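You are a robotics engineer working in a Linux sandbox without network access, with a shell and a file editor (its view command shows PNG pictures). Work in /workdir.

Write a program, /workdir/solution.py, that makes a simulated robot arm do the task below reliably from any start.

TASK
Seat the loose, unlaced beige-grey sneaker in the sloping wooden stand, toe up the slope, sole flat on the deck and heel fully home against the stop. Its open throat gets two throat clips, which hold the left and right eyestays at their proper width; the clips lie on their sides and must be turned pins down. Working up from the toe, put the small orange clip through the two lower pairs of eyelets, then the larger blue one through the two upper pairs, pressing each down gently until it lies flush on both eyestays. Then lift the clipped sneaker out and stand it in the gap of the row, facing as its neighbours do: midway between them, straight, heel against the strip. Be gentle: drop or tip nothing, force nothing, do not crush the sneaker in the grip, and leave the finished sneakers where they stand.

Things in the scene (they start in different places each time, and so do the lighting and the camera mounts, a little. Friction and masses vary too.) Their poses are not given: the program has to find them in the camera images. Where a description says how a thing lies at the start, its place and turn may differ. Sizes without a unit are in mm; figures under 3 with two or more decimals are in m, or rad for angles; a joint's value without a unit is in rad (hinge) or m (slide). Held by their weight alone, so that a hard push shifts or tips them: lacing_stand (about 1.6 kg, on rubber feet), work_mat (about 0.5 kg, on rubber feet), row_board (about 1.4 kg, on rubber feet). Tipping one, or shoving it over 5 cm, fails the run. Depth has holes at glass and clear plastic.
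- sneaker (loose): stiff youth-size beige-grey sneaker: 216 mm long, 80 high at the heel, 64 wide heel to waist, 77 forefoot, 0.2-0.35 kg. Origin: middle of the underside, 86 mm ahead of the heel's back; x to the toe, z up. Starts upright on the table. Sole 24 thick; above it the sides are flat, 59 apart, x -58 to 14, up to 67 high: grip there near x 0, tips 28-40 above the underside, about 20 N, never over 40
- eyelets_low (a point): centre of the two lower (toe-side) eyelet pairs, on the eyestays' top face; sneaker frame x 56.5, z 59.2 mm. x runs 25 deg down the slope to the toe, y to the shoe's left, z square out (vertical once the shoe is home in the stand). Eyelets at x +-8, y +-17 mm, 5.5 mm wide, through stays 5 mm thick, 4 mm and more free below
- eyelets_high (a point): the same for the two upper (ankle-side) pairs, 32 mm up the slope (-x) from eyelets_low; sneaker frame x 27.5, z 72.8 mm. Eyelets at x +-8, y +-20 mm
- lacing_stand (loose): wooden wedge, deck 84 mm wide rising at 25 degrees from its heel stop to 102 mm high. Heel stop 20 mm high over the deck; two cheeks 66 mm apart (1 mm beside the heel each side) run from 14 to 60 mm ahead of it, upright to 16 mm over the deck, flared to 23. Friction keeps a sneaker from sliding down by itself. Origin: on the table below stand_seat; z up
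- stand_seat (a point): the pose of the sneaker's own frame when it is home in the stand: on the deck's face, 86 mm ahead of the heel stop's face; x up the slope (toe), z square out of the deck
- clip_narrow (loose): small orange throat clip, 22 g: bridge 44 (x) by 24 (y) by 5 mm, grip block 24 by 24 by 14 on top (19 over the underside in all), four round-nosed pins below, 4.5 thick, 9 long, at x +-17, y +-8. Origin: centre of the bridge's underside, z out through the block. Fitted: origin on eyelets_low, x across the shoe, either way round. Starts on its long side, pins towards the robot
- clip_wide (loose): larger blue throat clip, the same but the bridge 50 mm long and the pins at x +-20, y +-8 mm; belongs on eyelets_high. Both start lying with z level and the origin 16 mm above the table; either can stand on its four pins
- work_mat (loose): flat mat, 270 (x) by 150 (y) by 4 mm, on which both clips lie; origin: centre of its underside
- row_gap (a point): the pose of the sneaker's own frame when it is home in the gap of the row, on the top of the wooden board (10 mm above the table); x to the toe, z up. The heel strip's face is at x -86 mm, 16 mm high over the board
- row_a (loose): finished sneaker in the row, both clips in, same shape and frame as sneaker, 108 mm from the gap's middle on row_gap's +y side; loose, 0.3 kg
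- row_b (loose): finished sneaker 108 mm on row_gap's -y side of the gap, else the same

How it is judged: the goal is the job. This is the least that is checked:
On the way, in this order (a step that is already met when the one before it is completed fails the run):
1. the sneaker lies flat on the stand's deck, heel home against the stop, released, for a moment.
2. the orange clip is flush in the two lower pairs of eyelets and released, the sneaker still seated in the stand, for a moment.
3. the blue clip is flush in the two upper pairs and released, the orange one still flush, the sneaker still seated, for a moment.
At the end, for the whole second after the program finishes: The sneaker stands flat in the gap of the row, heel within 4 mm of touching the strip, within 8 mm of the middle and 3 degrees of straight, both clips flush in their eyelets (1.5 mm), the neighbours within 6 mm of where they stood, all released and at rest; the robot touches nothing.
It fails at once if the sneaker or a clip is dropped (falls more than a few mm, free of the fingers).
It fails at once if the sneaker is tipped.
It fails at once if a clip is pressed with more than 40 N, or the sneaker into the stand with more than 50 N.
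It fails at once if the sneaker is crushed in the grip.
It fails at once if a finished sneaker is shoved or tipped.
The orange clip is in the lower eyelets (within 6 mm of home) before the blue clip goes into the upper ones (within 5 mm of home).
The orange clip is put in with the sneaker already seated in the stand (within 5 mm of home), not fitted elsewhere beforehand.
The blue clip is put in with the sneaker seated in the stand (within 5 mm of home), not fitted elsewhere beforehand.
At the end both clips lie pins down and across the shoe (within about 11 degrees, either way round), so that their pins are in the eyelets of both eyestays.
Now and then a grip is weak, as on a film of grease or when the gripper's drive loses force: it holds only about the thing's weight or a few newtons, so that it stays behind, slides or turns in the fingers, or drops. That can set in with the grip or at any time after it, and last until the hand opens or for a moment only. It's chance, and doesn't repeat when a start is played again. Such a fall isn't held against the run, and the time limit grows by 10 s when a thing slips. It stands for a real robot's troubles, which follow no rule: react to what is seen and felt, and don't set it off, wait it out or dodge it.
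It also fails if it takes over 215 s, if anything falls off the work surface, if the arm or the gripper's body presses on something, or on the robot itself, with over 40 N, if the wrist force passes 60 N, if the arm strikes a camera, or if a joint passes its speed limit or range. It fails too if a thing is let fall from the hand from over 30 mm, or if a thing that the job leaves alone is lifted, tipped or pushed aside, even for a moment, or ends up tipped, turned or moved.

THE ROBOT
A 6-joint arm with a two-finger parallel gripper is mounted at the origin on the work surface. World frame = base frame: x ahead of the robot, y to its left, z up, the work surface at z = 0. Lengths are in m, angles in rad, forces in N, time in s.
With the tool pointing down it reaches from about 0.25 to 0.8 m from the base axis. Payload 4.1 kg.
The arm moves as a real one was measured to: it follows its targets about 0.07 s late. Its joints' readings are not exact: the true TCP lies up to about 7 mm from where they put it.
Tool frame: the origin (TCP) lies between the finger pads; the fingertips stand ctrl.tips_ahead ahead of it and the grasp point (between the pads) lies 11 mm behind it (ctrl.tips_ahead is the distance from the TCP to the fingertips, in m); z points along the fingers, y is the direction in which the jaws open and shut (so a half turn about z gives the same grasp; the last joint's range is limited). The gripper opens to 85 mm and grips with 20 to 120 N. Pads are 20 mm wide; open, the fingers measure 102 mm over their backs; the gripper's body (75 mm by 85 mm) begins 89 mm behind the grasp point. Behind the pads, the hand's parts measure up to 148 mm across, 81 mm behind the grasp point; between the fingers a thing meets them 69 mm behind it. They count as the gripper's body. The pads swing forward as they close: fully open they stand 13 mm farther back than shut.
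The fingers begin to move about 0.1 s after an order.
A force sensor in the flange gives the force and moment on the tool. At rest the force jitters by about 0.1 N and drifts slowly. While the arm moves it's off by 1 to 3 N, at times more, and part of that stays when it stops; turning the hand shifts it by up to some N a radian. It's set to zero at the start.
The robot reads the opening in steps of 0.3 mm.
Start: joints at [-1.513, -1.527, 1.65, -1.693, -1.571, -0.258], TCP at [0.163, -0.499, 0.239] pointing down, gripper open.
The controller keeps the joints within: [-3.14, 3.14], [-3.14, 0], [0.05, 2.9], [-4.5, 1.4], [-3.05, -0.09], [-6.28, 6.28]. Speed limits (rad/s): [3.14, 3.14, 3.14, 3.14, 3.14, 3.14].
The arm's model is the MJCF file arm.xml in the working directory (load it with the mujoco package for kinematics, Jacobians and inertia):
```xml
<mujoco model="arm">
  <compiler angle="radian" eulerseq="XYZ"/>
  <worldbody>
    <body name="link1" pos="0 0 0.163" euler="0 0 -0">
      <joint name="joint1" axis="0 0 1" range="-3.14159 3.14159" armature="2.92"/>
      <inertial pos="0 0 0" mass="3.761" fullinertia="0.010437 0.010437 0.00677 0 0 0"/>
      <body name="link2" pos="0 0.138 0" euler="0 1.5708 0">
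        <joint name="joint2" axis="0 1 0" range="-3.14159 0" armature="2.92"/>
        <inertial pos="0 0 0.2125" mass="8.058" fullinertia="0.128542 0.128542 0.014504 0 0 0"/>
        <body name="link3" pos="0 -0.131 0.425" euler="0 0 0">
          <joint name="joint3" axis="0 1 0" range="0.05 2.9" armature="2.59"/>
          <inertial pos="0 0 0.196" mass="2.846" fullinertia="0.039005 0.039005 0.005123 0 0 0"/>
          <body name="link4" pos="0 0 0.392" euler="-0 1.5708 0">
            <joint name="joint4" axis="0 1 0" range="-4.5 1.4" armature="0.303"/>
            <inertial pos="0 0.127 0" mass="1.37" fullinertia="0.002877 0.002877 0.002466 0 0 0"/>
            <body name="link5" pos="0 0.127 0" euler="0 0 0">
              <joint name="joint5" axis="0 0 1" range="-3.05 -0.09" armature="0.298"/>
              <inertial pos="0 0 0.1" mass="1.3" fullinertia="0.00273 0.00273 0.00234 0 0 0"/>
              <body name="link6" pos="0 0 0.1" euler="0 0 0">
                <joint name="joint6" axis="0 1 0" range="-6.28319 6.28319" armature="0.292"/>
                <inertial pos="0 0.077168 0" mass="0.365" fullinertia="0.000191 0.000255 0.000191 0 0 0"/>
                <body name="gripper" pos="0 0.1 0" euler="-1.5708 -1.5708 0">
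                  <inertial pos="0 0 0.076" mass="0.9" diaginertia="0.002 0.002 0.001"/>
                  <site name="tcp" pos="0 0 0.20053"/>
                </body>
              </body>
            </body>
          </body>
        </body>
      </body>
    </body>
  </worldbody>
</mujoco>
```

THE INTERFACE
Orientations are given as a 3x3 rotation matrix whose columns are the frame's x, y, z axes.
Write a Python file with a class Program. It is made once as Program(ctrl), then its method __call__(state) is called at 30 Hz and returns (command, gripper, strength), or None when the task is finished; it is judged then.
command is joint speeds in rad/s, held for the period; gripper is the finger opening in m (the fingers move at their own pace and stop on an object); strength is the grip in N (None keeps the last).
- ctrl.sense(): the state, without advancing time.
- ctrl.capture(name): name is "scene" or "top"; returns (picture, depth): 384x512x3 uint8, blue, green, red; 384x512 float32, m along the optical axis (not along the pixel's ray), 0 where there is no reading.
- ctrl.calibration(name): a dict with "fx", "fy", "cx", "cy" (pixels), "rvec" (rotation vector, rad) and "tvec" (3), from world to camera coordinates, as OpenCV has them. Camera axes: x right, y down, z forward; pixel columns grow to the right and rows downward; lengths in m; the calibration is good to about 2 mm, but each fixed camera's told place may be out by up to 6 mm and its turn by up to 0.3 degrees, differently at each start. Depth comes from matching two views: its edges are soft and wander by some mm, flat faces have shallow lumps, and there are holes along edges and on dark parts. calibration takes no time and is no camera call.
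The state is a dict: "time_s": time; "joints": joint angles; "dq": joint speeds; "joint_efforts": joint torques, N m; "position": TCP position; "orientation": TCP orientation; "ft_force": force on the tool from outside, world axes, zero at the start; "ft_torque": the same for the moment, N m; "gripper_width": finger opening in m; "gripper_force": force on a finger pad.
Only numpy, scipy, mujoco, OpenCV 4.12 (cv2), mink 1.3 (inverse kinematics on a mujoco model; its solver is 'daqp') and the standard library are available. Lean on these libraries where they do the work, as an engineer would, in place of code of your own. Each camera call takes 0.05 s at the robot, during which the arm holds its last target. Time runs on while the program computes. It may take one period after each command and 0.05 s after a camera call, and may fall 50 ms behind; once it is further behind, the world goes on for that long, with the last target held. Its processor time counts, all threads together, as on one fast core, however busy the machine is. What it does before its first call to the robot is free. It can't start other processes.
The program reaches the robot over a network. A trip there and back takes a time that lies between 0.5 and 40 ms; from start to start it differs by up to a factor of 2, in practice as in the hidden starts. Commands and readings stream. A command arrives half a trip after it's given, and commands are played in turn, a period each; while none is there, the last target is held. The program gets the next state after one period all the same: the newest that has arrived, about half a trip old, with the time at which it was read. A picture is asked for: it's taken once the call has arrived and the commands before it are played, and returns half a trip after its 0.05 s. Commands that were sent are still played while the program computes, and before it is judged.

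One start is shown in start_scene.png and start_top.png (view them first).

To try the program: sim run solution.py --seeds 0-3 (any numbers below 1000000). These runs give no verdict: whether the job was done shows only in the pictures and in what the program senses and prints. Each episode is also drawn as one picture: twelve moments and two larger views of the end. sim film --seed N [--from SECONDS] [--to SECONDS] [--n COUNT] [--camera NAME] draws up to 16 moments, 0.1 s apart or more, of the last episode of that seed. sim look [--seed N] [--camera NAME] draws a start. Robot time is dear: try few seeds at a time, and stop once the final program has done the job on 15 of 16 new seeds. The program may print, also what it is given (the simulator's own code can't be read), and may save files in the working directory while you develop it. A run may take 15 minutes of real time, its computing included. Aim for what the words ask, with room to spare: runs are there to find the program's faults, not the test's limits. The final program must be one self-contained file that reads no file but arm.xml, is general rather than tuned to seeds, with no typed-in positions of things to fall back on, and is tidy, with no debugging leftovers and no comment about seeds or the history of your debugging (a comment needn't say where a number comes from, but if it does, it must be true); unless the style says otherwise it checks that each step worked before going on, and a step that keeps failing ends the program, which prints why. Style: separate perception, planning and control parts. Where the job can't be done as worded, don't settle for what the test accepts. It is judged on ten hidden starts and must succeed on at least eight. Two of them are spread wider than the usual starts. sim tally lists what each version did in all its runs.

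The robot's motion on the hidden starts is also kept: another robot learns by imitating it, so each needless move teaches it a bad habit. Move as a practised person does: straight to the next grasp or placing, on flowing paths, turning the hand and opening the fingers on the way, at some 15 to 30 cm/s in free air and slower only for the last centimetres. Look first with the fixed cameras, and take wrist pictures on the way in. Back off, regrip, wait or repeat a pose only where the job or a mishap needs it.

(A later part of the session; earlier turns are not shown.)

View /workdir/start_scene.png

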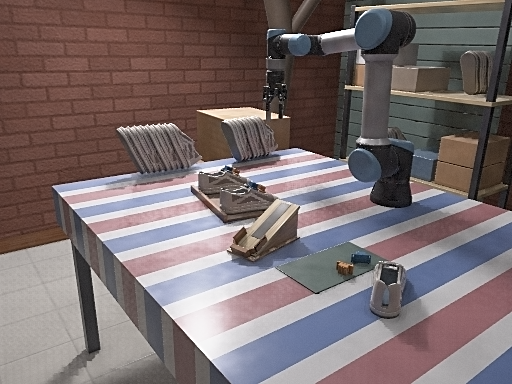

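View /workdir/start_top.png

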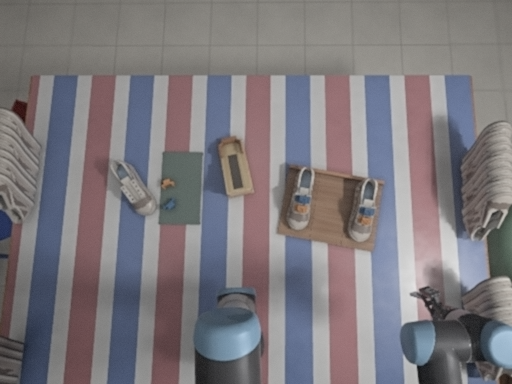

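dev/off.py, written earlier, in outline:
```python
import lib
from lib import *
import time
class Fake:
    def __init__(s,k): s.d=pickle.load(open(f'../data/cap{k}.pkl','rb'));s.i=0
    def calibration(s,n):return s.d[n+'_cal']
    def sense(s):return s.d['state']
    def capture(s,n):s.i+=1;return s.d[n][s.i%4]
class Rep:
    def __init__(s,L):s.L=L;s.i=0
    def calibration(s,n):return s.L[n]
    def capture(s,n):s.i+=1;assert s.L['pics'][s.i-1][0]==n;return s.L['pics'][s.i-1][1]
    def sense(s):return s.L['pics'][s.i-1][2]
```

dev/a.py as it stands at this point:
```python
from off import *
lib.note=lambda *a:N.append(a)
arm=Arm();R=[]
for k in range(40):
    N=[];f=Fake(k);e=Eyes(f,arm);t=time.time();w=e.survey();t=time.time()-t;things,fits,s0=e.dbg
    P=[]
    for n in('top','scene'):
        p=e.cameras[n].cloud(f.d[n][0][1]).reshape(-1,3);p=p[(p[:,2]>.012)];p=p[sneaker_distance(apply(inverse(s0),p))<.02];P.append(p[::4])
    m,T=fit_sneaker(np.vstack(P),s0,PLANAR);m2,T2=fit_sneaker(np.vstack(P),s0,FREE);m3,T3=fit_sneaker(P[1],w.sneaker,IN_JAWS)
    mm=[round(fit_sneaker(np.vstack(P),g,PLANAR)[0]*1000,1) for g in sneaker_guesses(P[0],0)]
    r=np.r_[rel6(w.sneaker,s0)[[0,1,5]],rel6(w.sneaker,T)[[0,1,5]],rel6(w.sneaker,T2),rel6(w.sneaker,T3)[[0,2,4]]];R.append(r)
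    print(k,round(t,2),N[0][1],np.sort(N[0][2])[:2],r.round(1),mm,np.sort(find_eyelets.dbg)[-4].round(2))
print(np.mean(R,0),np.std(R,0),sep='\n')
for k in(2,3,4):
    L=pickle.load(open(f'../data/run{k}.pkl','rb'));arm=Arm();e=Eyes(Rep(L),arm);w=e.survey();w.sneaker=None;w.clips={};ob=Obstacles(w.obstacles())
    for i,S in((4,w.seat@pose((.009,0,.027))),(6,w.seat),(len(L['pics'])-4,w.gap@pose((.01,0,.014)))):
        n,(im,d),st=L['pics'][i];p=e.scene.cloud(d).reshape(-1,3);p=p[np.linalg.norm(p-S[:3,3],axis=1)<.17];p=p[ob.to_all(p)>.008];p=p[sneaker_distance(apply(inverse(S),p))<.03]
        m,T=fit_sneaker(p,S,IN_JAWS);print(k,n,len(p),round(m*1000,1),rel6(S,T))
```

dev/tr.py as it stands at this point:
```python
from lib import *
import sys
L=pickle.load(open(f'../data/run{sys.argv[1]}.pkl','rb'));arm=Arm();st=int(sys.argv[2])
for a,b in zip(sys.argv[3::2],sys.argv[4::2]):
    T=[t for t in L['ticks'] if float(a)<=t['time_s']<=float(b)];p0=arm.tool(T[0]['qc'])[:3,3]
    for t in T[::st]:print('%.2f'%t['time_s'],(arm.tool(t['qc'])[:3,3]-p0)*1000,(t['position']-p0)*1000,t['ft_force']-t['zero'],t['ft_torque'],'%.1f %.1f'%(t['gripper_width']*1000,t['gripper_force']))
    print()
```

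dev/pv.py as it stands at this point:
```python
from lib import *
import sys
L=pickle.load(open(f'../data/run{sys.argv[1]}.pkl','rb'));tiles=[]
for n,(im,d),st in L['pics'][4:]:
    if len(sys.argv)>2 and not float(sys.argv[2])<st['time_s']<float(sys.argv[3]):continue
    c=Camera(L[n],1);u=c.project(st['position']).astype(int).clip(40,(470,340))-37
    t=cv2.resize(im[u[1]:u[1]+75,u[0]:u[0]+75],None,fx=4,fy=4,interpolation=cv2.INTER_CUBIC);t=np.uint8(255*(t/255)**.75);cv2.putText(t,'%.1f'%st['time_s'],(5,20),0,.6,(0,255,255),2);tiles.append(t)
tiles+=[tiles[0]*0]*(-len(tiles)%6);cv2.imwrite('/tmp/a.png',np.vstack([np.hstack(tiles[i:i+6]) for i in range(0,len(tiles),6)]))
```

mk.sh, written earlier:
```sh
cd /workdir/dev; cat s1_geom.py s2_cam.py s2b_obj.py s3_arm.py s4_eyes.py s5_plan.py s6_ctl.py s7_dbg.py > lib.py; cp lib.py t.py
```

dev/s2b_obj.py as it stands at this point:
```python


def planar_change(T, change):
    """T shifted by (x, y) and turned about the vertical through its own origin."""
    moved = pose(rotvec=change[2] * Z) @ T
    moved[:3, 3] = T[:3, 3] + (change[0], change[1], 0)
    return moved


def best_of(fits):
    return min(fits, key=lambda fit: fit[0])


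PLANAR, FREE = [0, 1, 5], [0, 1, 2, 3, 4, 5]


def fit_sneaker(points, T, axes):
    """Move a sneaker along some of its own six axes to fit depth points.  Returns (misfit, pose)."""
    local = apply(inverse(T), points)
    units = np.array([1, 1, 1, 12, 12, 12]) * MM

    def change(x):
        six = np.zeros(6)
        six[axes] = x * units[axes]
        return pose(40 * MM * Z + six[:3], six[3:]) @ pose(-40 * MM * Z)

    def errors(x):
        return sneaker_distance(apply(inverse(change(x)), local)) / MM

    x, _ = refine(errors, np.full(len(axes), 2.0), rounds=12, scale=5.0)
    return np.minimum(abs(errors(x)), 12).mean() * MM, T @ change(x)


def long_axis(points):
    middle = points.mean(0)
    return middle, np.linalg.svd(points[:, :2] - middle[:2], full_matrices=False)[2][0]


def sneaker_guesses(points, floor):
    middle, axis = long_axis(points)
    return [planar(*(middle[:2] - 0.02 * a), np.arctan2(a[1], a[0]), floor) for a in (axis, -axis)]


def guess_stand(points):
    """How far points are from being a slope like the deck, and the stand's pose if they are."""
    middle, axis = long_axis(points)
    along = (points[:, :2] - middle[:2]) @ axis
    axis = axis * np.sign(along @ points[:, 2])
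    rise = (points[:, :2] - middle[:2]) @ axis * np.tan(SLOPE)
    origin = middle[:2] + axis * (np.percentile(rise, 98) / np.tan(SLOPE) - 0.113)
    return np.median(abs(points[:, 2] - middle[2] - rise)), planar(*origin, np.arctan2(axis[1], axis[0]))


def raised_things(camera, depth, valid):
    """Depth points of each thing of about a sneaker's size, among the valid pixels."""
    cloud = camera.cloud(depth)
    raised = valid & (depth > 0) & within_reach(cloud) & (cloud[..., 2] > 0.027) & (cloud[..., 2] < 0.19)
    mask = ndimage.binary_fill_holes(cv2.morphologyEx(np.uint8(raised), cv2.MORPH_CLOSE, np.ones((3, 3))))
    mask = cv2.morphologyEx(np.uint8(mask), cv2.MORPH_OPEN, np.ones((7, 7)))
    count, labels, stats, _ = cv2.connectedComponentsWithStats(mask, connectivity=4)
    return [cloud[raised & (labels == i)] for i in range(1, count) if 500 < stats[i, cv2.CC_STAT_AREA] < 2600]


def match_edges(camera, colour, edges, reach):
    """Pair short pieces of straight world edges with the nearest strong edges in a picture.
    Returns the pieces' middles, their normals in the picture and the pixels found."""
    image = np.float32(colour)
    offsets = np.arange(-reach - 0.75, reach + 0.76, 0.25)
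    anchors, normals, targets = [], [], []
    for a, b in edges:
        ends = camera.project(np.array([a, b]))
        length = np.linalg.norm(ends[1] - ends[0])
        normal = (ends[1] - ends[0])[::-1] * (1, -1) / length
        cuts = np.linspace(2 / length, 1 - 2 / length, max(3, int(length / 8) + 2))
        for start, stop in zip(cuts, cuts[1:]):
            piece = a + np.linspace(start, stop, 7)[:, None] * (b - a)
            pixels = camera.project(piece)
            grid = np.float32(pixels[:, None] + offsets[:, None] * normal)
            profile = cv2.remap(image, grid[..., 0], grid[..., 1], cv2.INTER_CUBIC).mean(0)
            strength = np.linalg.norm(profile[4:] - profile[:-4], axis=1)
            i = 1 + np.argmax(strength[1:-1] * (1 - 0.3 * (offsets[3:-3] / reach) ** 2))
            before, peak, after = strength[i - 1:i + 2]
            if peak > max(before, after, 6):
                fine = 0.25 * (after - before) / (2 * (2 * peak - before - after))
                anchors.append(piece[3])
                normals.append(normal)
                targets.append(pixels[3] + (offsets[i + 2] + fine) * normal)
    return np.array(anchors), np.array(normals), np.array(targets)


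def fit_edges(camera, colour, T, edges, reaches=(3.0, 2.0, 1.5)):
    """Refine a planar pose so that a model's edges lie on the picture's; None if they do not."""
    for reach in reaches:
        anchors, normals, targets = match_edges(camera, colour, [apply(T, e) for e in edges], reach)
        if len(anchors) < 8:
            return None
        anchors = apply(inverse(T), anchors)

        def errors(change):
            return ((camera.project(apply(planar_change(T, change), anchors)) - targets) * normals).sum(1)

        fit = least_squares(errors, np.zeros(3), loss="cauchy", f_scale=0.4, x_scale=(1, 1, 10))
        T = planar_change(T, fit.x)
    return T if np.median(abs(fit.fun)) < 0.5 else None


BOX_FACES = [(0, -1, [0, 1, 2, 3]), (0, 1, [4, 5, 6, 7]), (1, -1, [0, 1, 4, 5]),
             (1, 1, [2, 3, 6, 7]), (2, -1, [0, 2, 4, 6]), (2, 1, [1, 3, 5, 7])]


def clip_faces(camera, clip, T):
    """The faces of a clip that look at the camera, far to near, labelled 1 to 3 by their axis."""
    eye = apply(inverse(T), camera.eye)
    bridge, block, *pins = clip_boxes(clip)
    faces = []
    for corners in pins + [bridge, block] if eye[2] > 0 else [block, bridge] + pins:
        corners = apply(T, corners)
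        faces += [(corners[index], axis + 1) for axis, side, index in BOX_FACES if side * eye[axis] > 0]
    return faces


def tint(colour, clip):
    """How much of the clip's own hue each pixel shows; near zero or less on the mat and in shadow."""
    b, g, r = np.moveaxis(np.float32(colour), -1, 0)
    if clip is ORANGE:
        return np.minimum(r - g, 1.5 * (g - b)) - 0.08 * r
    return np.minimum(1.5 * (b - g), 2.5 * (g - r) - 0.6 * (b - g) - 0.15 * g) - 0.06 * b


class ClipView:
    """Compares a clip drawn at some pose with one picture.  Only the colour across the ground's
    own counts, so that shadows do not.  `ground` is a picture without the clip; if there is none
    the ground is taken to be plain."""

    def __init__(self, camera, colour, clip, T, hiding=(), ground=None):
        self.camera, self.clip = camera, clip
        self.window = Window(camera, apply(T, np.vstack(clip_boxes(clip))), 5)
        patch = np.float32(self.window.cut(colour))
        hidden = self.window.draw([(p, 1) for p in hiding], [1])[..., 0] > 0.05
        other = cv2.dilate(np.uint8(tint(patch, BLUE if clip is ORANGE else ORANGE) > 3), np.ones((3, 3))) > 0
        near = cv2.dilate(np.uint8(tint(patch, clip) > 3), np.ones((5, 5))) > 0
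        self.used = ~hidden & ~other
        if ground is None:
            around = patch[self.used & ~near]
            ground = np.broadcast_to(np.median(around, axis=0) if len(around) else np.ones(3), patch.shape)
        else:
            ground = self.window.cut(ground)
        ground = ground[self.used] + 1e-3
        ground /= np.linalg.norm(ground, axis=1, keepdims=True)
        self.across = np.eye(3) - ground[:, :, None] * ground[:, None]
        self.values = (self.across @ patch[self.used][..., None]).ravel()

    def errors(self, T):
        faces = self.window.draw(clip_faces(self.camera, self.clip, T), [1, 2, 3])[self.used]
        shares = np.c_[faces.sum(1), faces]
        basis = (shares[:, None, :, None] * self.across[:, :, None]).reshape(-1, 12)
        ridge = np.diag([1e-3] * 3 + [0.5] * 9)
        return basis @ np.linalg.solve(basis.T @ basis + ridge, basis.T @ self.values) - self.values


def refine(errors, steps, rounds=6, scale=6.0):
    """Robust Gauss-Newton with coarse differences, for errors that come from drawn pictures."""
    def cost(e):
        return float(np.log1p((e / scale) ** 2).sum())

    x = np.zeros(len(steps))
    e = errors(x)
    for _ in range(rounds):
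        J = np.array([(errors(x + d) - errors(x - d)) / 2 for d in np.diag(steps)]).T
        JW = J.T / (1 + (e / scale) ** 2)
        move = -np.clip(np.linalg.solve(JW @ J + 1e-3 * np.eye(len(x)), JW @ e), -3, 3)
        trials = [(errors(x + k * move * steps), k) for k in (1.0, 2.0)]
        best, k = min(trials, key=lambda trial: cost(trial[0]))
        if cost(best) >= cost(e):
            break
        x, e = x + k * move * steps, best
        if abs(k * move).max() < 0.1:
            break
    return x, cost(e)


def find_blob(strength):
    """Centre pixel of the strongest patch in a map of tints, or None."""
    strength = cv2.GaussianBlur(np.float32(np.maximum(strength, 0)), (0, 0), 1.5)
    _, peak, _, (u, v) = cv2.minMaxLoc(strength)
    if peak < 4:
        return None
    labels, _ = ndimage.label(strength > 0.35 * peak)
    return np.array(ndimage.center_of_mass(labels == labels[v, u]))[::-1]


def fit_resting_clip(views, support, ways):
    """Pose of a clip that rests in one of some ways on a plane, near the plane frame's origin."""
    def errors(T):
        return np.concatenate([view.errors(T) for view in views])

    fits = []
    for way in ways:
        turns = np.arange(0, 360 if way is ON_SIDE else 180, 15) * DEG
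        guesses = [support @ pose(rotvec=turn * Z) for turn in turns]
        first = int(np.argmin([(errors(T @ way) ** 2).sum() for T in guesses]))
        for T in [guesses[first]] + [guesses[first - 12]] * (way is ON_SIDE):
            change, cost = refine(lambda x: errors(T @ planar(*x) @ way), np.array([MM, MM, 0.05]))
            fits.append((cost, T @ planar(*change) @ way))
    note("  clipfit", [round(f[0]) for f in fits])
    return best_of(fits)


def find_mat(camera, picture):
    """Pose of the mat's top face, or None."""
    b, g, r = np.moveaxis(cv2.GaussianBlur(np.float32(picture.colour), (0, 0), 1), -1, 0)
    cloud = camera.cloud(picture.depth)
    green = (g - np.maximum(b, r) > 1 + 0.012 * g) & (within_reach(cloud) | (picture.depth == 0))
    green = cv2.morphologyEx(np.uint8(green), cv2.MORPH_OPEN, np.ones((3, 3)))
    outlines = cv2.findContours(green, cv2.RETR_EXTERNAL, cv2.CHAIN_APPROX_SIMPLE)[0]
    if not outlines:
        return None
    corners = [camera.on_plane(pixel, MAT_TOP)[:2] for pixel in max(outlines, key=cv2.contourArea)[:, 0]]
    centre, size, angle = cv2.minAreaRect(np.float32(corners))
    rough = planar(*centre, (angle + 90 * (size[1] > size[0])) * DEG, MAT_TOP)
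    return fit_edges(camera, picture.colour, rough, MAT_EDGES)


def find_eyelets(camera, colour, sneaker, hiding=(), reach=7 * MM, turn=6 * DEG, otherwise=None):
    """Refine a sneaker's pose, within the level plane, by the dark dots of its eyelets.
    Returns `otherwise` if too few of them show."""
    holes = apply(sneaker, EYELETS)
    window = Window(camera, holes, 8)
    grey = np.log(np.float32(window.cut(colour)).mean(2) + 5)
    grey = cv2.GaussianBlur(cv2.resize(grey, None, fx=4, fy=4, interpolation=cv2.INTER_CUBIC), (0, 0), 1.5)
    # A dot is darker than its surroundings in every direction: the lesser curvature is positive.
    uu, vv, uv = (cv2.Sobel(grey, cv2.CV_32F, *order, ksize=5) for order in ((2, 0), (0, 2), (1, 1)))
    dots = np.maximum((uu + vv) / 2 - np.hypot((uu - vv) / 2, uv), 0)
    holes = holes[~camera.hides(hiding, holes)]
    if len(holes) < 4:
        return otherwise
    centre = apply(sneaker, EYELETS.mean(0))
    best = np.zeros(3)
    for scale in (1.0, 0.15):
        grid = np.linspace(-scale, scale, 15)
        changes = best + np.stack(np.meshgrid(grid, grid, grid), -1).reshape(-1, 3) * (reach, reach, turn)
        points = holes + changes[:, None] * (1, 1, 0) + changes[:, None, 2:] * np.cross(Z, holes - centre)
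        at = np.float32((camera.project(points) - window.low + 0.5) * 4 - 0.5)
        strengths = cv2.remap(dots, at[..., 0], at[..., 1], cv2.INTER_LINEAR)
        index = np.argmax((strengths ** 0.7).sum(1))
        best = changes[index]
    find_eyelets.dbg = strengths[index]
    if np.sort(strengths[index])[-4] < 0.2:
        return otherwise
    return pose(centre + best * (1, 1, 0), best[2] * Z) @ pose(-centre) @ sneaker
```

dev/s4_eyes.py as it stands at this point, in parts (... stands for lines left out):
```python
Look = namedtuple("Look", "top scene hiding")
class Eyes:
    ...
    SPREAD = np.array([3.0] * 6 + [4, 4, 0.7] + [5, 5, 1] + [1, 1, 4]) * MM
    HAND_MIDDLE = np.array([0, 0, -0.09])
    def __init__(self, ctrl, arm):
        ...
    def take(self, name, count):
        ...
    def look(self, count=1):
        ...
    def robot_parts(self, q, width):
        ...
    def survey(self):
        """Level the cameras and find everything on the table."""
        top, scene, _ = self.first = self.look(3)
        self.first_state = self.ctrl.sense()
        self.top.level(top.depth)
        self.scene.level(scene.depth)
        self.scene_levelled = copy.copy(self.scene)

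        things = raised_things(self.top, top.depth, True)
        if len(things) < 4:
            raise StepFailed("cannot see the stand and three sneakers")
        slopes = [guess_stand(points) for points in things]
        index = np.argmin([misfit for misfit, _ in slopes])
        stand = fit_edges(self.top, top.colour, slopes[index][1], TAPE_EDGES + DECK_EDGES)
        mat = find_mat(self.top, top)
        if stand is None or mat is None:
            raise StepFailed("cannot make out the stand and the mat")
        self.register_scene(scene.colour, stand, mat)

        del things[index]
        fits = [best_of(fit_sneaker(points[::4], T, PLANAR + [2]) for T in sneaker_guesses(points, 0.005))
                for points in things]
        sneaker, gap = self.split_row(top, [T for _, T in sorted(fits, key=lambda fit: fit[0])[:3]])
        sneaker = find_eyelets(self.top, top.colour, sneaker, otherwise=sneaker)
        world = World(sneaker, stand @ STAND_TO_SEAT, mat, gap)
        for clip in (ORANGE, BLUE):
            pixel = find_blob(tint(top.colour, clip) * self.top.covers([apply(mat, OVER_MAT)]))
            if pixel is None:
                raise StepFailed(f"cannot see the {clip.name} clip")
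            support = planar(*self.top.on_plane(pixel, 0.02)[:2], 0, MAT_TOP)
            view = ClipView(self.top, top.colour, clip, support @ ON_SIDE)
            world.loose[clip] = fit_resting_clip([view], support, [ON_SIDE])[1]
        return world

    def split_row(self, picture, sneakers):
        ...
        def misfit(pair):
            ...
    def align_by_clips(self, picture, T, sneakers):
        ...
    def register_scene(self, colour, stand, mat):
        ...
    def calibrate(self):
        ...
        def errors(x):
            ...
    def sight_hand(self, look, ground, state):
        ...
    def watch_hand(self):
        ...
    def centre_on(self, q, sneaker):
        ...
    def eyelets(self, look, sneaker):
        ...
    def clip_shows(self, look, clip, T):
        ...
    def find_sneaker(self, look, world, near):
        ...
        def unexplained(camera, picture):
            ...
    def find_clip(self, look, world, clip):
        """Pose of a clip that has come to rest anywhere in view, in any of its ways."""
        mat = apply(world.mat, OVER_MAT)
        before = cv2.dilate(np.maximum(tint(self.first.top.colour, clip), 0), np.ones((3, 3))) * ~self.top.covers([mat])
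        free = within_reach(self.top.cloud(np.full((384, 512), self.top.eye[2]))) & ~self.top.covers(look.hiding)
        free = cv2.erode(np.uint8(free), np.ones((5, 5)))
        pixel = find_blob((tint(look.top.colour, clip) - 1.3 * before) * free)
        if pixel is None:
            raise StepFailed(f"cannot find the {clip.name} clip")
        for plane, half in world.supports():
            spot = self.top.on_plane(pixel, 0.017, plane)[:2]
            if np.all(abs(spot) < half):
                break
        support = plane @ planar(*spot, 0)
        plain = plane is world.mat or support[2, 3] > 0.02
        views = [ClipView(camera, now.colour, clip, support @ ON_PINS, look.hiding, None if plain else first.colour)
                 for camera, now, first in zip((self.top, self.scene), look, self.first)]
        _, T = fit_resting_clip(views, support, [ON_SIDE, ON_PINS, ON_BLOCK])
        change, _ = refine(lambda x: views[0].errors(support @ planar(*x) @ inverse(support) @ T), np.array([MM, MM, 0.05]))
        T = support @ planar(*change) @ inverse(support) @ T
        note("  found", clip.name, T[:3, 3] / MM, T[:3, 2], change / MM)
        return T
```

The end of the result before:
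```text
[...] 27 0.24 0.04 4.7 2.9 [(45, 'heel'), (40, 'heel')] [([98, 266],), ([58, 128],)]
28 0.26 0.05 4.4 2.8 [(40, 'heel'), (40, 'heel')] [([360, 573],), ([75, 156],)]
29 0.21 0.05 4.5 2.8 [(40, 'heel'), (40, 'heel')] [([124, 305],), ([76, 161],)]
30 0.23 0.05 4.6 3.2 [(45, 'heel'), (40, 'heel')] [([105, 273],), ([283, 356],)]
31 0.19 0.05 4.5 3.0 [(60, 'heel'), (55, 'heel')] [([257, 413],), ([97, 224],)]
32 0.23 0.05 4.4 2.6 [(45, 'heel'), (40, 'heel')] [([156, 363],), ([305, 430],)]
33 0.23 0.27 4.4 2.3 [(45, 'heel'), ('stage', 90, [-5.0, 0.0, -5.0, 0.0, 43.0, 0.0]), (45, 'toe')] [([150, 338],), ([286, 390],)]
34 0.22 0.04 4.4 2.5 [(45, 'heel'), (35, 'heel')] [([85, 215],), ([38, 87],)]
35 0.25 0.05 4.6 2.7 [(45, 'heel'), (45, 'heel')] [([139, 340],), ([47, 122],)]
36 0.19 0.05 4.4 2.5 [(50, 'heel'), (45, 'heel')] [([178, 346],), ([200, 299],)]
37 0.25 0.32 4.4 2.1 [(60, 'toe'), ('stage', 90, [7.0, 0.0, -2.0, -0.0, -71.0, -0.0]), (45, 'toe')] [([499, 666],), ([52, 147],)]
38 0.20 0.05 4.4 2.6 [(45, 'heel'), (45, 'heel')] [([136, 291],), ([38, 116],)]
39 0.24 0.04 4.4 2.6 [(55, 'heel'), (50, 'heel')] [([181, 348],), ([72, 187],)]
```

```bash
cd /workdir; sim run dev/t.py --seeds 0,2,9,12
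```

```text
seed 0: ran (33.64 s, 0.43 s of it while the program computed)
  peaks (forces smoothed over 0.04 s; joint_speed as a share of its limit): {'wrist_N': 13.09, 'joint_speed': 0.54}
  printed:
    0.00   clipfit [130, 294]
    0.00   clipfit [60, 146]
    5.22 width 58.24000000000001 26.828057169914246
    7.72   calib [ 1.03 -2.5  -4.87] tsts
    7.72   inhand [-2.33  3.92 -4.89]
    8.18 down [ 8.   -0.29 25.09]
    9.32 deck [ 7.93 -0.6   2.22] [3.35 0.21 4.15]
    9.95 stop [-0.51 -0.59  2.5 ] [-6.   -1.07  6.02]
    10.15 release [-0.57 -0.45  2.51] [-1.4  -1.02  4.29]
    10.42 seated [-0.55 -0.48  0.25] [-0.02  0.   -0.04] [1.13 0.84 0.61 0.33 0.66]
    10.42 plan 40 [-0.65  0.4  -0.64] [-0.63 -0.06 -0.77]
    12.72   calib [ 0.09 -0.09 -1.18] tststs
    13.76 width 21.120000000000005 31.392668330372544
    13.76   inhand [0.01 0.19 0.17]
    17.23 stall [-0.12  0.03  4.19] [-0.3   0.07  5.29]
    17.43 plan 35 [-0.65 -0.5  -0.57] [-0.56 -0.06 -0.83]
    19.57   calib [-0.19  0.21 -0.16] tststss
    19.57 shows True
    20.57 width 21.44 31.23134672641754
    20.57   inhand [-0.01  0.15  0.08]
    24.54 stall [ 0.09 -0.26  1.5 ] [-0.67 -0.46  5.58]
    26.51 width 57.92 25.732171833515167
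    28.94 down [ 9.35 -0.17 25.13]
    30.34 deck [ 8.98 -0.11 -1.13] [-1.12  1.61 10.35]
    31.04 stop [-0.41 -0.17 -0.94] [-12.64   4.98   9.87]
    31.24 release [-0.21 -0.17 -0.75] [-2.68  0.46  0.62]
    31.24 yaw [-0.02 -0.09 -0.02]
    saved 5
seed 2: ran (33.92 s, 0.41 s of it while the program computed)
  peaks (forces smoothed over 0.04 s; joint_speed as a share of its limit): {'wrist_N': 10.62, 'joint_speed': 0.54}
  printed:
    0.00   clipfit [840, 950]
    0.00   clipfit [71, 181]
    5.22 width 58.24000000000001 26.42035961151123
    7.75   calib [ 0.56 -1.75 -3.22] ts
    7.75   inhand [-1.03  2.81 -3.55]
    7.75 held [ 1.55  1.2  -0.71] [0.57 0.   1.25]
    8.22 down [ 8.24 -0.09 25.23]
    9.38 deck [ 8.42 -0.13  1.78] [ 3.32 -0.32 11.4 ]
    9.98 stop [ 0.44 -0.11  2.06] [-5.73  1.32  8.53]
    10.18 release [ 0.41 -0.08  2.15] [-2.03  0.    3.85]
    10.45 seated [-0.3   0.6   0.13] [0.4 0.  0.9] [1.66 1.78 1.33 1.17 0.75 0.49 1.4  1.45]
    10.45 plan 60 [-0.5   0.   -0.87] [-0.84  0.17 -0.51]
    13.00   calib [ 0.32 -0.66 -2.01] tsts
    14.00 width 21.44 30.71904262964381
    14.00   inhand [-0.03  0.25  0.15]
    17.73 stall [-0.06 -0.06  4.39] [-0.56  0.49  5.27]
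    17.93 plan 45 [-0.5  -0.5  -0.71] [-0.68  0.14 -0.72]
    20.18   calib [-0.05 -0.06  0.12] tstss
    20.18 shows True
    21.18 width 21.44 30.663974464956134
    21.18   inhand [-0.03  0.19  0.14]
    25.05 stall [ 0.11 -0.2   1.49] [-0.98 -0.55  4.99]
    26.98 width 57.92 24.87413138151169
    29.22 down [ 9.31 -0.15 25.45]
    30.58 deck [ 8.96  0.01 -0.46] [-0.73  1.62  7.75]
    31.32 stop [-1.28 -0.05 -0.32] [-9.84  3.59  7.96]
    31.52 release [-1.13 -0.04 -0.22] [-2.83  0.23  1.53]
    31.52 yaw [ 0.01 -0.06 -0.02]
    saved 6
seed 9: ran (45.78 s, 0.98 s of it while the program computed)
  peaks (forces smoothed over 0.04 s; joint_speed as a share of its limit): {'wrist_N': 13.49, 'joint_speed': 0.54}
  printed:
    0.00   clipfit [149, 326]
    0.00   clipfit [215, 326]
    5.29 width 58.24000000000001 27.090232372283936
    7.86   calib [ 1.65  3.38 -5.15] tsts
    7.86   inhand [-3.5  -1.13 -5.28]
    7.86 held [-4.92  0.52  2.26] [-0.52  0.   -1.13]
    8.32 down [ 7.47  0.39 25.29]
    9.29 early [ 6.34 -0.05 14.19] [1.61 0.84 8.15]
    11.49 deck [49.86 -0.01  8.72] [ 2.72 -0.12  4.84]
    14.26 stop [ 7.52 -0.53 11.43] [-6.25  1.73  5.87]
    14.46 release [ 7.58 -0.54 11.42] [-1.86  0.57  4.66]
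    While seating the sneaker: the sneaker came to rest where it was not expected
    14.46 recover
    16.82   sneaker 2.6852389330371325 [602.2  -49.37  47.07] [ 36.4  -10.79 164.63] [ 0.4  -0.16  0.9 ]
    16.82   clipfit [234, 416, 366, 262]
    16.82   found blue [582.98 269.46  16.  ] [0.98 0.21 0.  ] [ -2.04   0.31 -13.88]
    16.82 plan 45 [-0.63 -0.33 -0.71] [-0.68  0.14 -0.72]
    19.03   calib [ 0.6  -0.1  -0.78] tststs
    19.03 seated [-1.39  0.35  0.05] [-0.3  -0.   -1.96] [0.6  0.69 0.59 0.69 0.56 0.22 0.6  0.71]
    20.03 width 21.44 30.853476812817462
    20.03   inhand [-0.04  0.21  0.15]
    23.83 stall [-0.18 -0.67  2.88] [-0.6   0.73  5.41]
    24.03 plan 90 [-0. -0. -1.] [-0.  0. -1.]
    26.41   calib [0.06 0.   0.15] tststss
    26.41 shows True
    27.38 width 21.76 31.191514134407043
    27.38   inhand [-0.01  0.22  0.13]
    30.51 plan 40 [-0.66  0.38 -0.64] [-0.62  0.13 -0.77]
    31.98   calib [ 0.3  -0.22 -0.3 ] tststssts
    31.98 shows True
    33.01 width 21.120000000000005 31.345269754529
    33.01   inhand [0.02 0.16 0.16]
    36.58 stall [ 0.1  -0.31  4.43] [-1.13  1.04  5.49]
    38.58 width 58.24000000000001 24.862731993198395
    41.04 down [ 9.27 -0.2  24.78]
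    42.41 deck [ 8.99 -0.07 -1.01] [-1.56  1.84  9.28]
    43.17 stop [-1.47 -0.12 -0.83] [-12.81   5.36   9.79]
    43.38 release [-1.29 -0.24 -0.62] [-3.34  0.28  1.  ]
    43.38 yaw [-0.01 -0.07 -0.02]
    saved 8
seed 12: ran (34.03 s, 0.45 s of it while the program computed)
  peaks (forces smoothed over 0.04 s; joint_speed as a share of its limit): {'wrist_N': 11.66, 'joint_speed': 0.54}
  printed:
    0.00   clipfit [176, 355]
    0.00   clipfit [129, 238]
    5.44 width 58.24000000000001 25.99975347518921
    8.24   calib [-3.65  1.68 -2.23] ts
    8.24   inhand [-2.36  1.48 -2.42]
    8.24 held [ 0.6  -1.83 -0.27] [0.16 0.   0.35]
    8.68 down [ 7.79 -0.03 25.53]
    9.82 deck [ 6.63 -0.25  2.13] [ 1.48 -1.14 10.28]
    10.48 stop [-2.4  -0.24  2.48] [-6.31  0.45 11.68]
    10.68 release [-2.38 -0.26  2.67] [-1.63  0.25  3.52]
    10.95 seated [-2.27  0.05  1.02] [-0.16  0.   -0.35] [0.4  0.45 0.55 0.59 0.56 0.   0.46 0.45]
    10.95 plan 55 [-0.53 -0.22 -0.82] [-0.8   0.16 -0.58]
    13.11   calib [ 0.59  0.07 -1.65] tsts
    14.07 width 21.44 30.798336267471313
    14.07   inhand [-0.03  0.22  0.15]
    18.01 stall [-0.   -1.75  2.66] [-1.3   0.51  5.25]
    18.21 plan 50 [-0.57  0.3  -0.77] [-0.74  0.15 -0.65]
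    20.16   calib [ 0.71 -0.15  0.13] tststs
    20.16 shows None
    21.16 width 21.44 31.057398717821748
    21.16   inhand [0.02 0.22 0.17]
    24.76 stall [ 0.02 -1.3   3.63] [-1.16  0.69  5.35]
    26.73 width 57.92 25.25122582912445
    29.26 down [ 9.3  -0.18 25.14]
    30.59 deck [ 9.05 -0.09 -0.42] [-1.82  0.82  8.94]
    31.43 stop [-2.8  -0.13 -0.25] [-10.39   2.22   8.12]
    31.62 release [-2.65 -0.15 -0.1 ] [-3.05 -0.32  1.23]
    31.62 yaw [-0.01 -0.07 -0.02]
    saved 7
seed 0 drawn, picture: /workdir/pics/film_54_0.png
seed 2 drawn, picture: /workdir/pics/film_54_2.png
seed 9 drawn, picture: /workdir/pics/film_54_9.png
seed 12 drawn, picture: /workdir/pics/film_54_12.png
4 run
```

```bash
cd /workdir/dev; cat > a.py <<'E'
from off import *
lib.note=lambda *a:0
for k in(5,6,7,8):
    L=pickle.load(open(f'../data/run{k}.pkl','rb'));arm=Arm();e=Eyes(Rep(L),arm);w=e.survey()
    P=L['pics'][4:]
    t0=[t for t,a in L['notes'] if a[0]=='shows'][0]
    i=min(range(len(P)),key=lambda i:abs(P[i][2]['time_s']-t0-.1)+(P[i][0]!='top'))
    S=w.seat;st=P[i][2];hid=e.robot_parts(st['joints'],.04)
    for name,T in(('stand',S@ORANGE.home),('rowa',w.row[1]@ORANGE.home)):
        vs=[ClipView(e.top,(P[i][1][0] if name=='stand' else e.first.top.colour),ORANGE,T,hid if name=='stand' else ()),ClipView(e.scene,P[i+1][1][0] if name=='stand' else e.first.scene.colour,ORANGE,T,hid if name=='stand' else ())]
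        x,c=refine(lambda x:np.concatenate([v.errors(T@pose(x)) for v in vs]),np.array([MM]*3),15);print(k,name,x/MM,[v.used.mean().round(2) for v in vs])
    # contact point along the sole
    T=L['ticks']
    for t,a in L['notes']:
        if a[0] in('deck',):
            j=min(range(len(T)),key=lambda j:abs(T[j]['time_s']-t));R=T[j]['orientation'];f0=np.mean([x['ft_force'] for x in T[j-12:j-8]],0);m0=np.mean([x['ft_torque'] for x in T[j-12:j-8]],0)
            sg=np.sign(R[:,0]@-X)
            o=[]
            for jj in range(j-3,j+3):
                F=(T[jj]['ft_force']-f0)@R;M=(T[jj]['ft_torque']-m0)@R;o.append((round(-F[2],1),round(sg*(.235*F[0]-M[1])/F[2]*1000)))
            print('  ',round(t,1),np.array(o).tolist())
E
python a.py; python tr.py 8 2 8.2 11.6; python pv.py 8
```

View /workdir/pics/film_54_9.png

View /tmp/a.png

```text
5 stand [0.24 0.03 2.53] [np.float64(1.0), np.float64(1.0)]
5 rowa [ 0.74 -3.54 -1.49] [np.float64(0.84), np.float64(0.97)]
   9.3 [[1.4, 119.0], [2.9, 95.0], [4.2, 93.0], [5.0, 100.0], [5.0, 104.0], [3.8, 155.0]]
   30.3 [[-0.0, -2546.0], [0.3, 206.0], [8.1, 22.0], [10.1, 26.0], [8.8, 28.0], [5.9, 44.0]]
6 stand [ 3.59 -0.41  1.04] [np.float64(1.0), np.float64(1.0)]
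6 rowa [ 2.08 -2.73 -3.68] [np.float64(0.86), np.float64(0.92)]
   9.4 [[0.3, 371.0], [1.8, 57.0], [4.9, 59.0], [11.7, 32.0], [10.9, 39.0], [7.9, 52.0]]
   30.6 [[0.4, -62.0], [0.1, 222.0], [6.2, 14.0], [7.7, 31.0], [7.0, 9.0], [5.2, 5.0]]
7 stand [-1.64  2.73 -3.23] [np.float64(0.1), np.float64(1.0)]
7 rowa [-0.37  0.96  5.35] [np.float64(0.93), np.float64(1.0)]
   9.8 [[0.3, 64.0], [0.3, -190.0], [4.8, -29.0], [9.7, -13.0], [9.0, -10.0], [6.2, -27.0]]
   30.6 [[0.5, -39.0], [0.4, -54.0], [5.9, -1.0], [9.0, 10.0], [8.3, 6.0], [5.6, 11.0]]
8 stand [-1.44  0.02  3.26] [np.float64(1.0), np.float64(1.0)]
8 rowa [ 4.76 -2.82 -5.93] [np.float64(0.85), np.float64(0.97)]
   11.5 [[1.5, 146.0], [2.9, 103.0], [4.5, 92.0], [5.3, 65.0], [5.5, 75.0], [3.9, 146.0]]
   42.4 [[0.2, 245.0], [-0.2, -204.0], [7.8, 18.0], [8.8, 10.0], [7.9, 10.0], [5.1, 15.0]]
8.22 [0. 0. 0.] [-0.71  2.18  3.03] [-0.09  1.87 -3.19] [-0.24 -1.03 -0.  ] 57.9 26.3
8.29 [ 0.32 -0.92 -1.38] [-0.18  0.52  0.63] [-0.51  1.04 -2.93] [-0.27 -1.05  0.01] 57.9 26.3
8.36 [-0.34 -0.8  -2.91] [ 0.12 -0.58 -1.09] [-0.35  0.21 -0.1 ] [-0.28 -1.05  0.02] 57.9 26.3
8.43 [-1.   -0.69 -4.43] [-0.18 -0.9  -2.59] [-0.49  0.5  -0.29] [-0.25 -1.02  0.01] 57.9 26.3
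8.49 [-1.66 -0.57 -5.96] [-0.77 -0.78 -4.06] [-0.33  0.17  0.17] [-0.23 -1.   -0.  ] 57.9 26.3
8.56 [-2.32 -0.46 -7.48] [-1.43 -0.62 -5.56] [-0.28  0.48  0.04] [-0.23 -1.02 -0.  ] 57.9 26.3
8.62 [-2.98 -0.33 -9.01] [-2.09 -0.51 -7.09] [-0.2   0.88  0.4 ] [-0.23 -0.99 -0.01] 57.9 26.3
8.69 [ -3.63  -0.14 -10.53] [-2.72 -0.34 -8.58] [0.89 2.45 1.71] [ 0.22 -1.1  -0.17] 57.9 26.5
8.76 [ -3.93   0.17 -11.34] [-3.13  0.11 -9.86] [0.98 4.71 3.18] [ 0.95 -1.   -0.45] 57.9 26.6
8.82 [ -3.93   0.42 -11.43] [ -3.45   0.51 -10.66] [1.37 3.8  6.82] [ 0.8  -0.9  -0.36] 57.9 27.0
8.89 [ -3.87   0.6  -11.36] [ -3.48   0.65 -10.86] [2.4  2.89 9.07] [ 0.56 -0.82 -0.25] 57.9 27.2
8.96 [ -3.85   0.73 -11.36] [ -3.47   0.72 -10.84] [1.81 2.09 7.71] [ 0.31 -0.85 -0.17] 57.9 27.1
9.03 [ -3.84   0.81 -11.38] [ -3.44   0.79 -10.82] [1.68 1.57 7.6 ] [ 0.15 -0.82 -0.13] 57.9 27.1
9.09 [ -3.84   0.87 -11.4 ] [ -3.44   0.8  -10.83] [1.71 1.19 7.72] [ 0.07 -0.78 -0.1 ] 57.9 27.1
9.16 [ -3.83   0.91 -11.4 ] [ -3.44   0.83 -10.84] [1.88 1.11 8.17] [ 0.   -0.76 -0.07] 57.9 27.1
9.22 [ -3.82   0.93 -11.39] [ -3.42   0.86 -10.84] [1.7  0.81 8.25] [-0.04 -0.77 -0.05] 57.9 27.1
9.29 [ -3.88   0.95 -11.35] [ -3.42   0.87 -10.84] [1.61 0.84 8.15] [-0.08 -0.76 -0.04] 57.9 27.1
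9.36 [ -4.58   1.07 -10.89] [ -3.46   0.88 -10.84] [2.41 0.63 7.33] [-0.11 -0.98 -0.04] 57.9 27.1
9.43 [-6.12  1.33 -9.88] [ -3.75   0.9  -10.65] [4.03 0.21 4.92] [-0.11 -1.67 -0.08] 57.9 27.0
9.49 [-8.21  1.68 -8.52] [ -5.16   1.16 -10.09] [2.12 0.57 2.03] [-0.14 -1.45 -0.07] 57.9 26.6
9.56 [-10.35   2.05  -7.15] [-7.33  1.61 -9.12] [ 0.94  0.3  -0.4 ] [-0.03 -1.2  -0.07] 57.9 26.3
9.62 [-12.49   2.42  -5.8 ] [-9.53  2.   -7.85] [ 0.05  0.89 -0.14] [-0.1  -1.11 -0.05] 57.9 26.3
9.69 [-14.64   2.79  -4.46] [-11.67   2.35  -6.49] [ 0.26  0.2  -0.18] [-0.14 -1.04 -0.03] 57.9 26.3
9.76 [-16.8    3.17  -3.14] [-13.83   2.68  -5.14] [-0.1   0.47  0.39] [-0.22 -1.01 -0.01] 57.9 26.3
9.82 [-18.97   3.55  -1.83] [-16.     3.05  -3.82] [0.21 0.46 0.3 ] [-0.23 -0.99 -0.01] 57.9 26.3
9.89 [-21.15   3.93  -0.54] [-18.17   3.41  -2.5 ] [0.73 0.15 0.1 ] [-0.22 -0.99 -0.01] 57.9 26.3
9.96 [-23.33   4.32   0.74] [-20.34   3.8   -1.19] [ 0.66  0.42 -0.53] [-0.23 -0.99 -0.01] 57.9 26.3
10.03 [-25.52   4.72   2.01] [-22.52   4.18   0.09] [ 0.13  0.69 -1.3 ] [-0.25 -1.01 -0.01] 57.9 26.3
10.09 [-27.72   5.12   3.26] [-24.7    4.58   1.36] [-0.39  0.14 -0.44] [-0.23 -1.   -0.01] 57.9 26.3
10.16 [-29.93   5.52   4.49] [-26.91   4.98   2.62] [-0.17  0.39  0.2 ] [-0.23 -0.99  0.  ] 57.9 26.3
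10.22 [-32.15   5.93   5.71] [-29.11   5.38   3.87] [ 0.01  0.75 -0.33] [-0.23 -1.   -0.01] 57.9 26.3
10.29 [-34.37   6.34   6.92] [-31.32   5.78   5.08] [ 0.46  0.38 -0.16] [-0.24 -1.   -0.01] 57.9 26.3
10.36 [-36.6    6.76   8.11] [-33.54   6.2    6.29] [ 0.7   0.39 -0.88] [-0.24 -1.   -0.  ] 57.9 26.3
10.43 [-38.79   7.17   9.26] [-35.77   6.6    7.48] [ 0.47  0.29 -0.47] [-0.23 -0.99 -0.01] 57.9 26.3
10.49 [-40.38   7.47  10.08] [-37.97   7.02   8.67] [-0.3   0.77 -0.4 ] [-0.23 -0.98 -0.01] 57.9 26.3
10.56 [-41.08   7.6   10.44] [-39.8    7.38   9.65] [-0.11  0.93 -0.25] [-0.22 -0.94 -0.  ] 57.9 26.3
10.62 [-41.29   7.64  10.1 ] [-40.81   7.57  10.25] [-0.15  0.4  -0.53] [-0.22 -0.94 -0.01] 57.9 26.3
10.69 [-41.61   7.7    9.37] [-41.16   7.63  10.22] [-0.08  0.1  -0.15] [-0.22 -0.98 -0.01] 57.9 26.3
10.76 [-41.92   7.75   8.64] [-41.47   7.69   9.56] [0.09 0.16 0.22] [-0.23 -1.   -0.  ] 57.9 26.3
10.82 [-42.24   7.81   7.9 ] [-41.81   7.74   8.78] [0.23 0.53 0.15] [-0.22 -0.99 -0.  ] 57.9 26.3
10.89 [-42.56   7.86   7.17] [-42.13   7.79   8.03] [0.27 0.5  0.31] [-0.23 -0.99 -0.01] 57.9 26.3
10.96 [-42.87   7.92   6.44] [-42.45   7.86   7.28] [0.25 0.67 0.33] [-0.23 -1.   -0.  ] 57.9 26.3
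11.03 [-43.19   7.98   5.71] [-42.77   7.91   6.56] [ 0.06  0.62 -0.06] [-0.22 -1.   -0.01] 57.9 26.3
11.09 [-43.51   8.03   4.97] [-43.08   7.96   5.83] [-0.07  0.52  0.36] [-0.23 -0.99  0.  ] 57.9 26.3
11.16 [-43.82   8.09   4.24] [-43.4    8.02   5.09] [-0.55  0.31  0.19] [-0.22 -1.01  0.  ] 57.9 26.3
11.22 [-44.14   8.15   3.51] [-43.72   8.08   4.36] [0.05 0.29 0.01] [-0.22 -1.   -0.  ] 57.9 26.3
11.29 [-44.46   8.2    2.78] [-44.03   8.14   3.64] [-0.14  0.21  0.68] [-0.22 -0.99  0.  ] 57.9 26.3
11.36 [-44.77   8.26   2.05] [-44.35   8.18   2.9 ] [-0.1   0.04  0.32] [-0.23 -1.   -0.01] 57.9 26.3
11.43 [-44.98   8.29   1.56] [-44.61   8.21   2.23] [ 1.71 -0.28  2.64] [-0.24 -0.91  0.02] 57.9 26.6
11.49 [-44.48   8.2    1.41] [-44.76   8.22   1.76] [ 2.72 -0.12  4.84] [-0.26 -0.86  0.03] 57.9 26.8
11.56 [-43.45   8.02   1.13] [-44.61   8.22   1.65] [0.09 0.22 4.38] [-0.17 -0.12  0.02] 57.9 26.7
```

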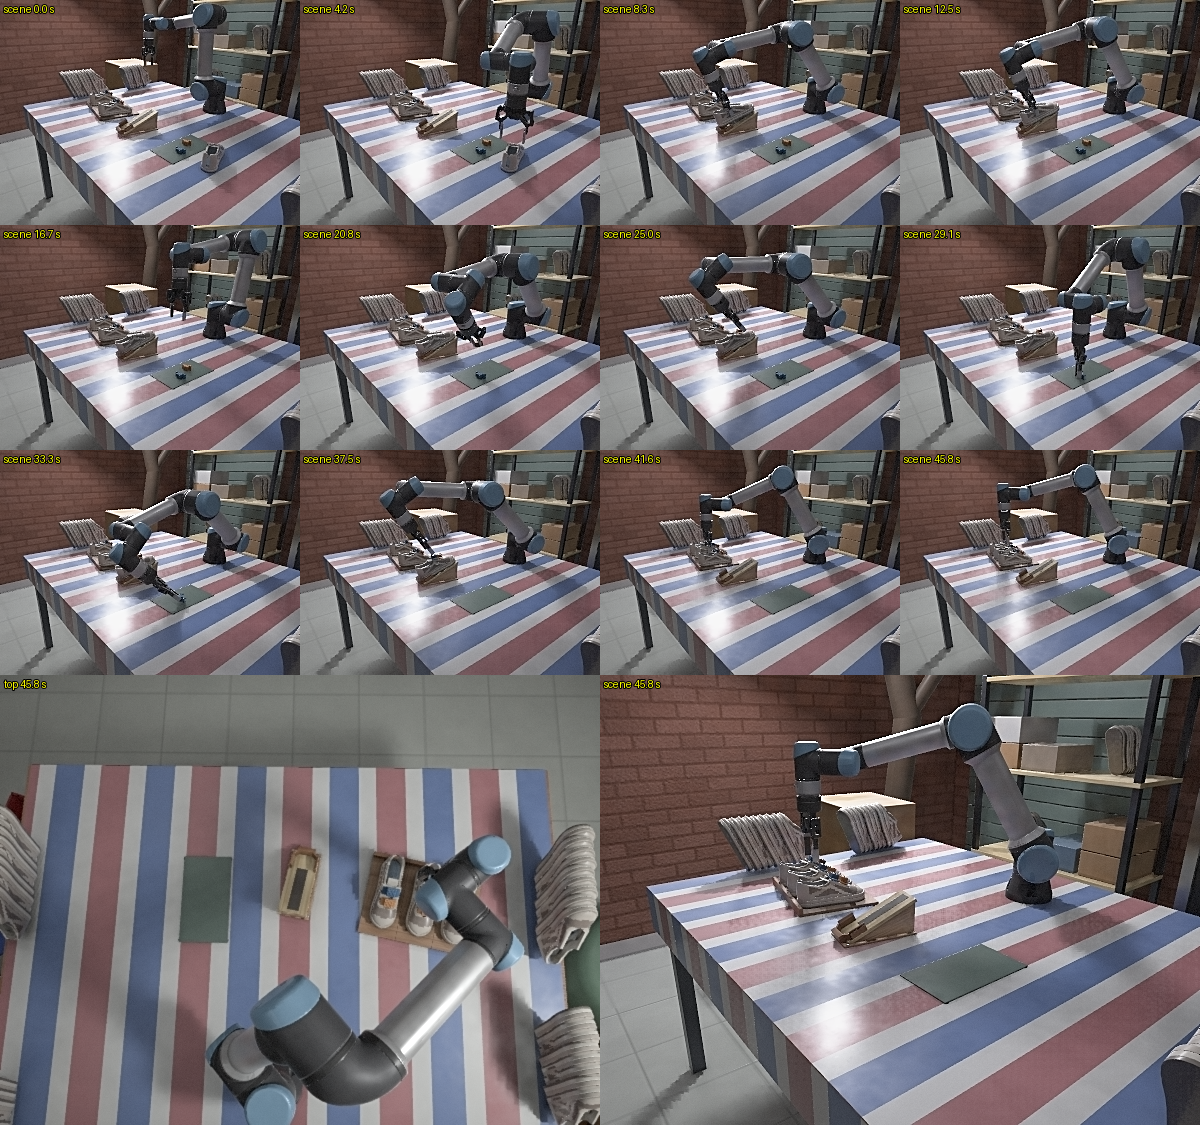

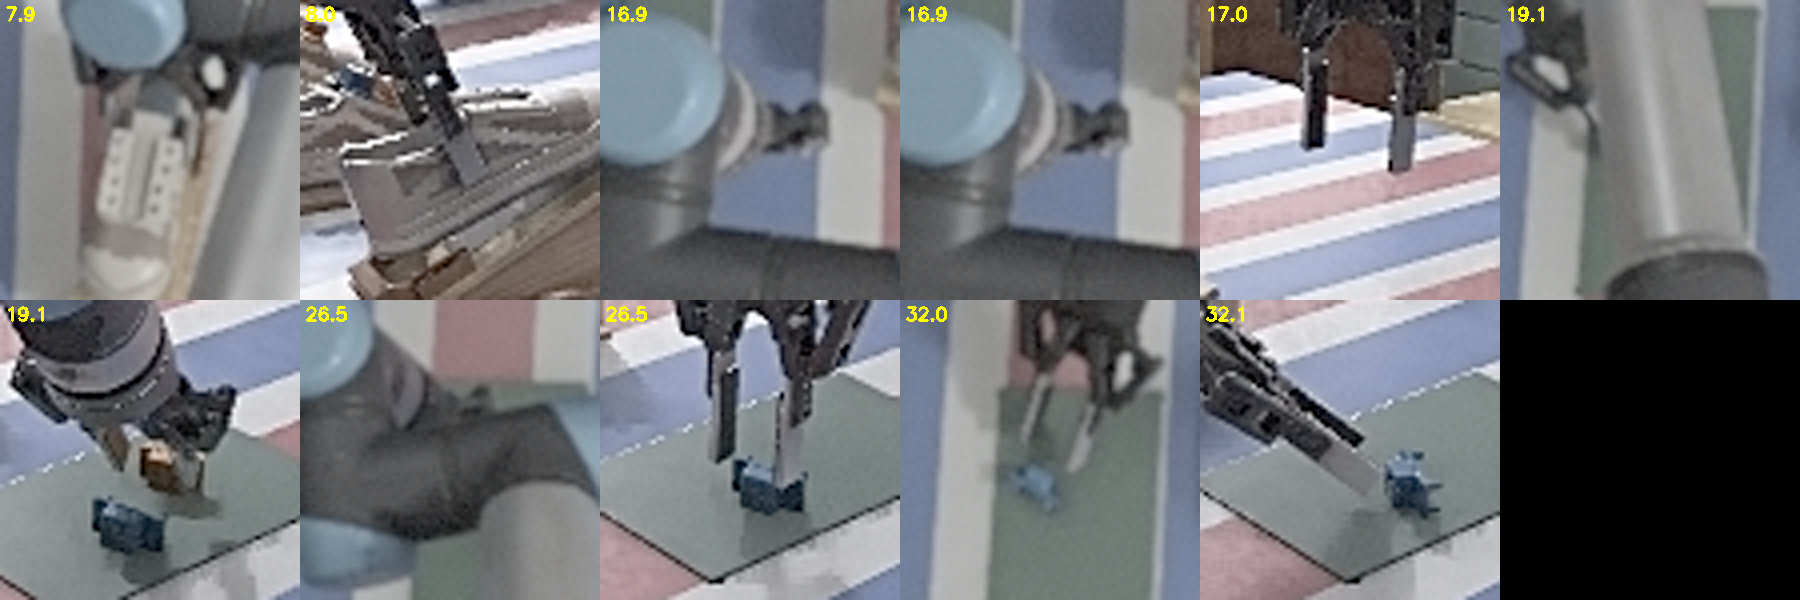

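```bash
cd /workdir/dev; python - <<'E'
s=open('s2b_obj.py').read()
s=s.replace('''own counts, so that shadows do not.  `ground` is a picture without the clip; if there is none
    the ground is taken to be plain."""

    def __init__(self, camera, colour, clip, T, hiding=(), ground=None):''','''own counts, so that shadows do not.  `ground` is a picture without the clip; if there is none
    the ground is taken to be plain.  `usable` masks the pixels that may be compared."""

    def __init__(self, camera, colour, clip, T, usable=None, ground=None):''')
s=s.replace('''        hidden = self.window.draw([(p, 1) for p in hiding], [1])[..., 0] > 0.05
''','').replace("self.used = ~hidden & ~other","self.used = ~other if usable is None else ~other & self.window.cut(usable)")
open('s2b_obj.py','w').write(s)
s=open('s4_eyes.py').read()
s=s.replace("view = ClipView(self.top, top.colour, clip, support @ ON_SIDE)","view = ClipView(self.top, top.colour, clip, support @ ON_SIDE, self.top.covers([apply(mat, MAT_INSIDE)]))")
s=s.replace('''        views = [ClipView(camera, now.colour, clip, support @ ON_PINS, look.hiding, None if plain else first.colour)
                 for camera, now, first in zip((self.top, self.scene), look, self.first)]''','''        views = []
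        for camera, now, first in zip((self.top, self.scene), look, self.first):
            usable = ~camera.covers(look.hiding)
            if plane is world.mat:
                usable &= camera.covers([apply(world.mat, MAT_INSIDE)])
            views.append(ClipView(camera, now.colour, clip, support @ ON_PINS, usable, None if plain else first.colour))''')
open('s4_eyes.py','w').write(s)
E
sed -i 's/^OVER_MAT = .*/&\nMAT_INSIDE = box((-129, 129), (-69, 69), (0,))/' s1_geom.py; sh mk.sh; cat > a.py <<'E'
from off import *
lib.note=lambda *a:0
for k in(2,3,4,5,6,7,8):
    L=pickle.load(open(f'../data/run{k}.pkl','rb'));print(L['ticks'][-1]['err']*1000)
D=[]
for k in range(0,40,2):
    e=Eyes(Fake(k),Arm());w=e.survey();D.append((e,w))
cb=lib.clip_boxes
for blur,pw,pl in[(.8,2,8.5),(.6,2,8.5),(1.,2,8.5),(1.2,2,8.5),(1.4,2,8.5),(1.,1.5,8),(1.,1.2,8),(.8,1.5,8)]:
    lib.clip_boxes=lambda c:cb(c)[:2]+[box((x-pw,x+pw),(y-pw,y+pw),(-pl,0)) for x in(-c.pin_x,c.pin_x) for y in(-8,8)]
    R=[]
    for e,w in D:
        e.top.blur=blur
        for c,T in w.loose.items():
            v=ClipView(e.top,e.first.top.colour,c,T,e.top.covers([apply(w.mat,MAT_INSIDE)]));x,cost=refine(lambda x:v.errors(planar_change(T,x)),np.array([MM,MM,.05]))
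            R.append([cost,x[:2]@T[:2,2]*1000,x[2]/DEG])
    print(blur,pw,pl,np.mean(R[::2],0),np.mean(R[1::2],0),np.std(R,0))
E
python a.py
```

```text
[-0.06  6.09  2.6  -4.72  0.17 -0.    1.47  0.32 -0.31]
[-5.89  6.39  3.27 -1.85 -1.01  0.    2.33  1.46 -0.44]
[-3.02  6.12  2.75 -2.19 -0.32  0.    2.14 -0.11 -0.55]
[-6.3   6.06  3.79 -1.09 -2.26 -0.    2.83  2.09 -0.74]
[-4.57  6.94  1.96 -1.43 -0.63 -0.    1.94  0.6  -0.47]
[-3.87  4.96  3.73 -0.7  -1.11 -0.   -2.82  1.93 -0.48]
[-4.1   7.    2.7  -2.47  0.18  0.    3.4   5.89 -0.68]
0.8 2 8.5 [140.97  -0.01  -0.04] [70.72  0.03 -0.12] [43.08  0.12  0.41]
0.6 2 8.5 [184.78  -0.01  -0.09] [90.38  0.08 -0.14] [55.37  0.18  0.48]
1.0 2 8.5 [102.65   0.07   0.09] [53.98  0.04  0.03] [32.4   0.19  0.76]
1.2 2 8.5 [69.94  0.08 -0.33] [40.05  0.02 -0.22] [23.72  0.23  0.87]
1.4 2 8.5 [45.02 -0.09  0.08] [29.07  0.01  0.11] [18.03  0.25  1.2 ]
1.0 1.5 8 [104.75  -0.23   0.1 ] [53.64 -0.21 -0.14] [33.57  0.31  1.11]
1.0 1.2 8 [105.12  -0.46   0.13] [53.57 -0.35  0.07] [33.91  0.34  0.99]
0.8 1.5 8 [142.57  -0.25  -0.01] [70.29 -0.09 -0.01] [44.2   0.25  0.8 ]
```

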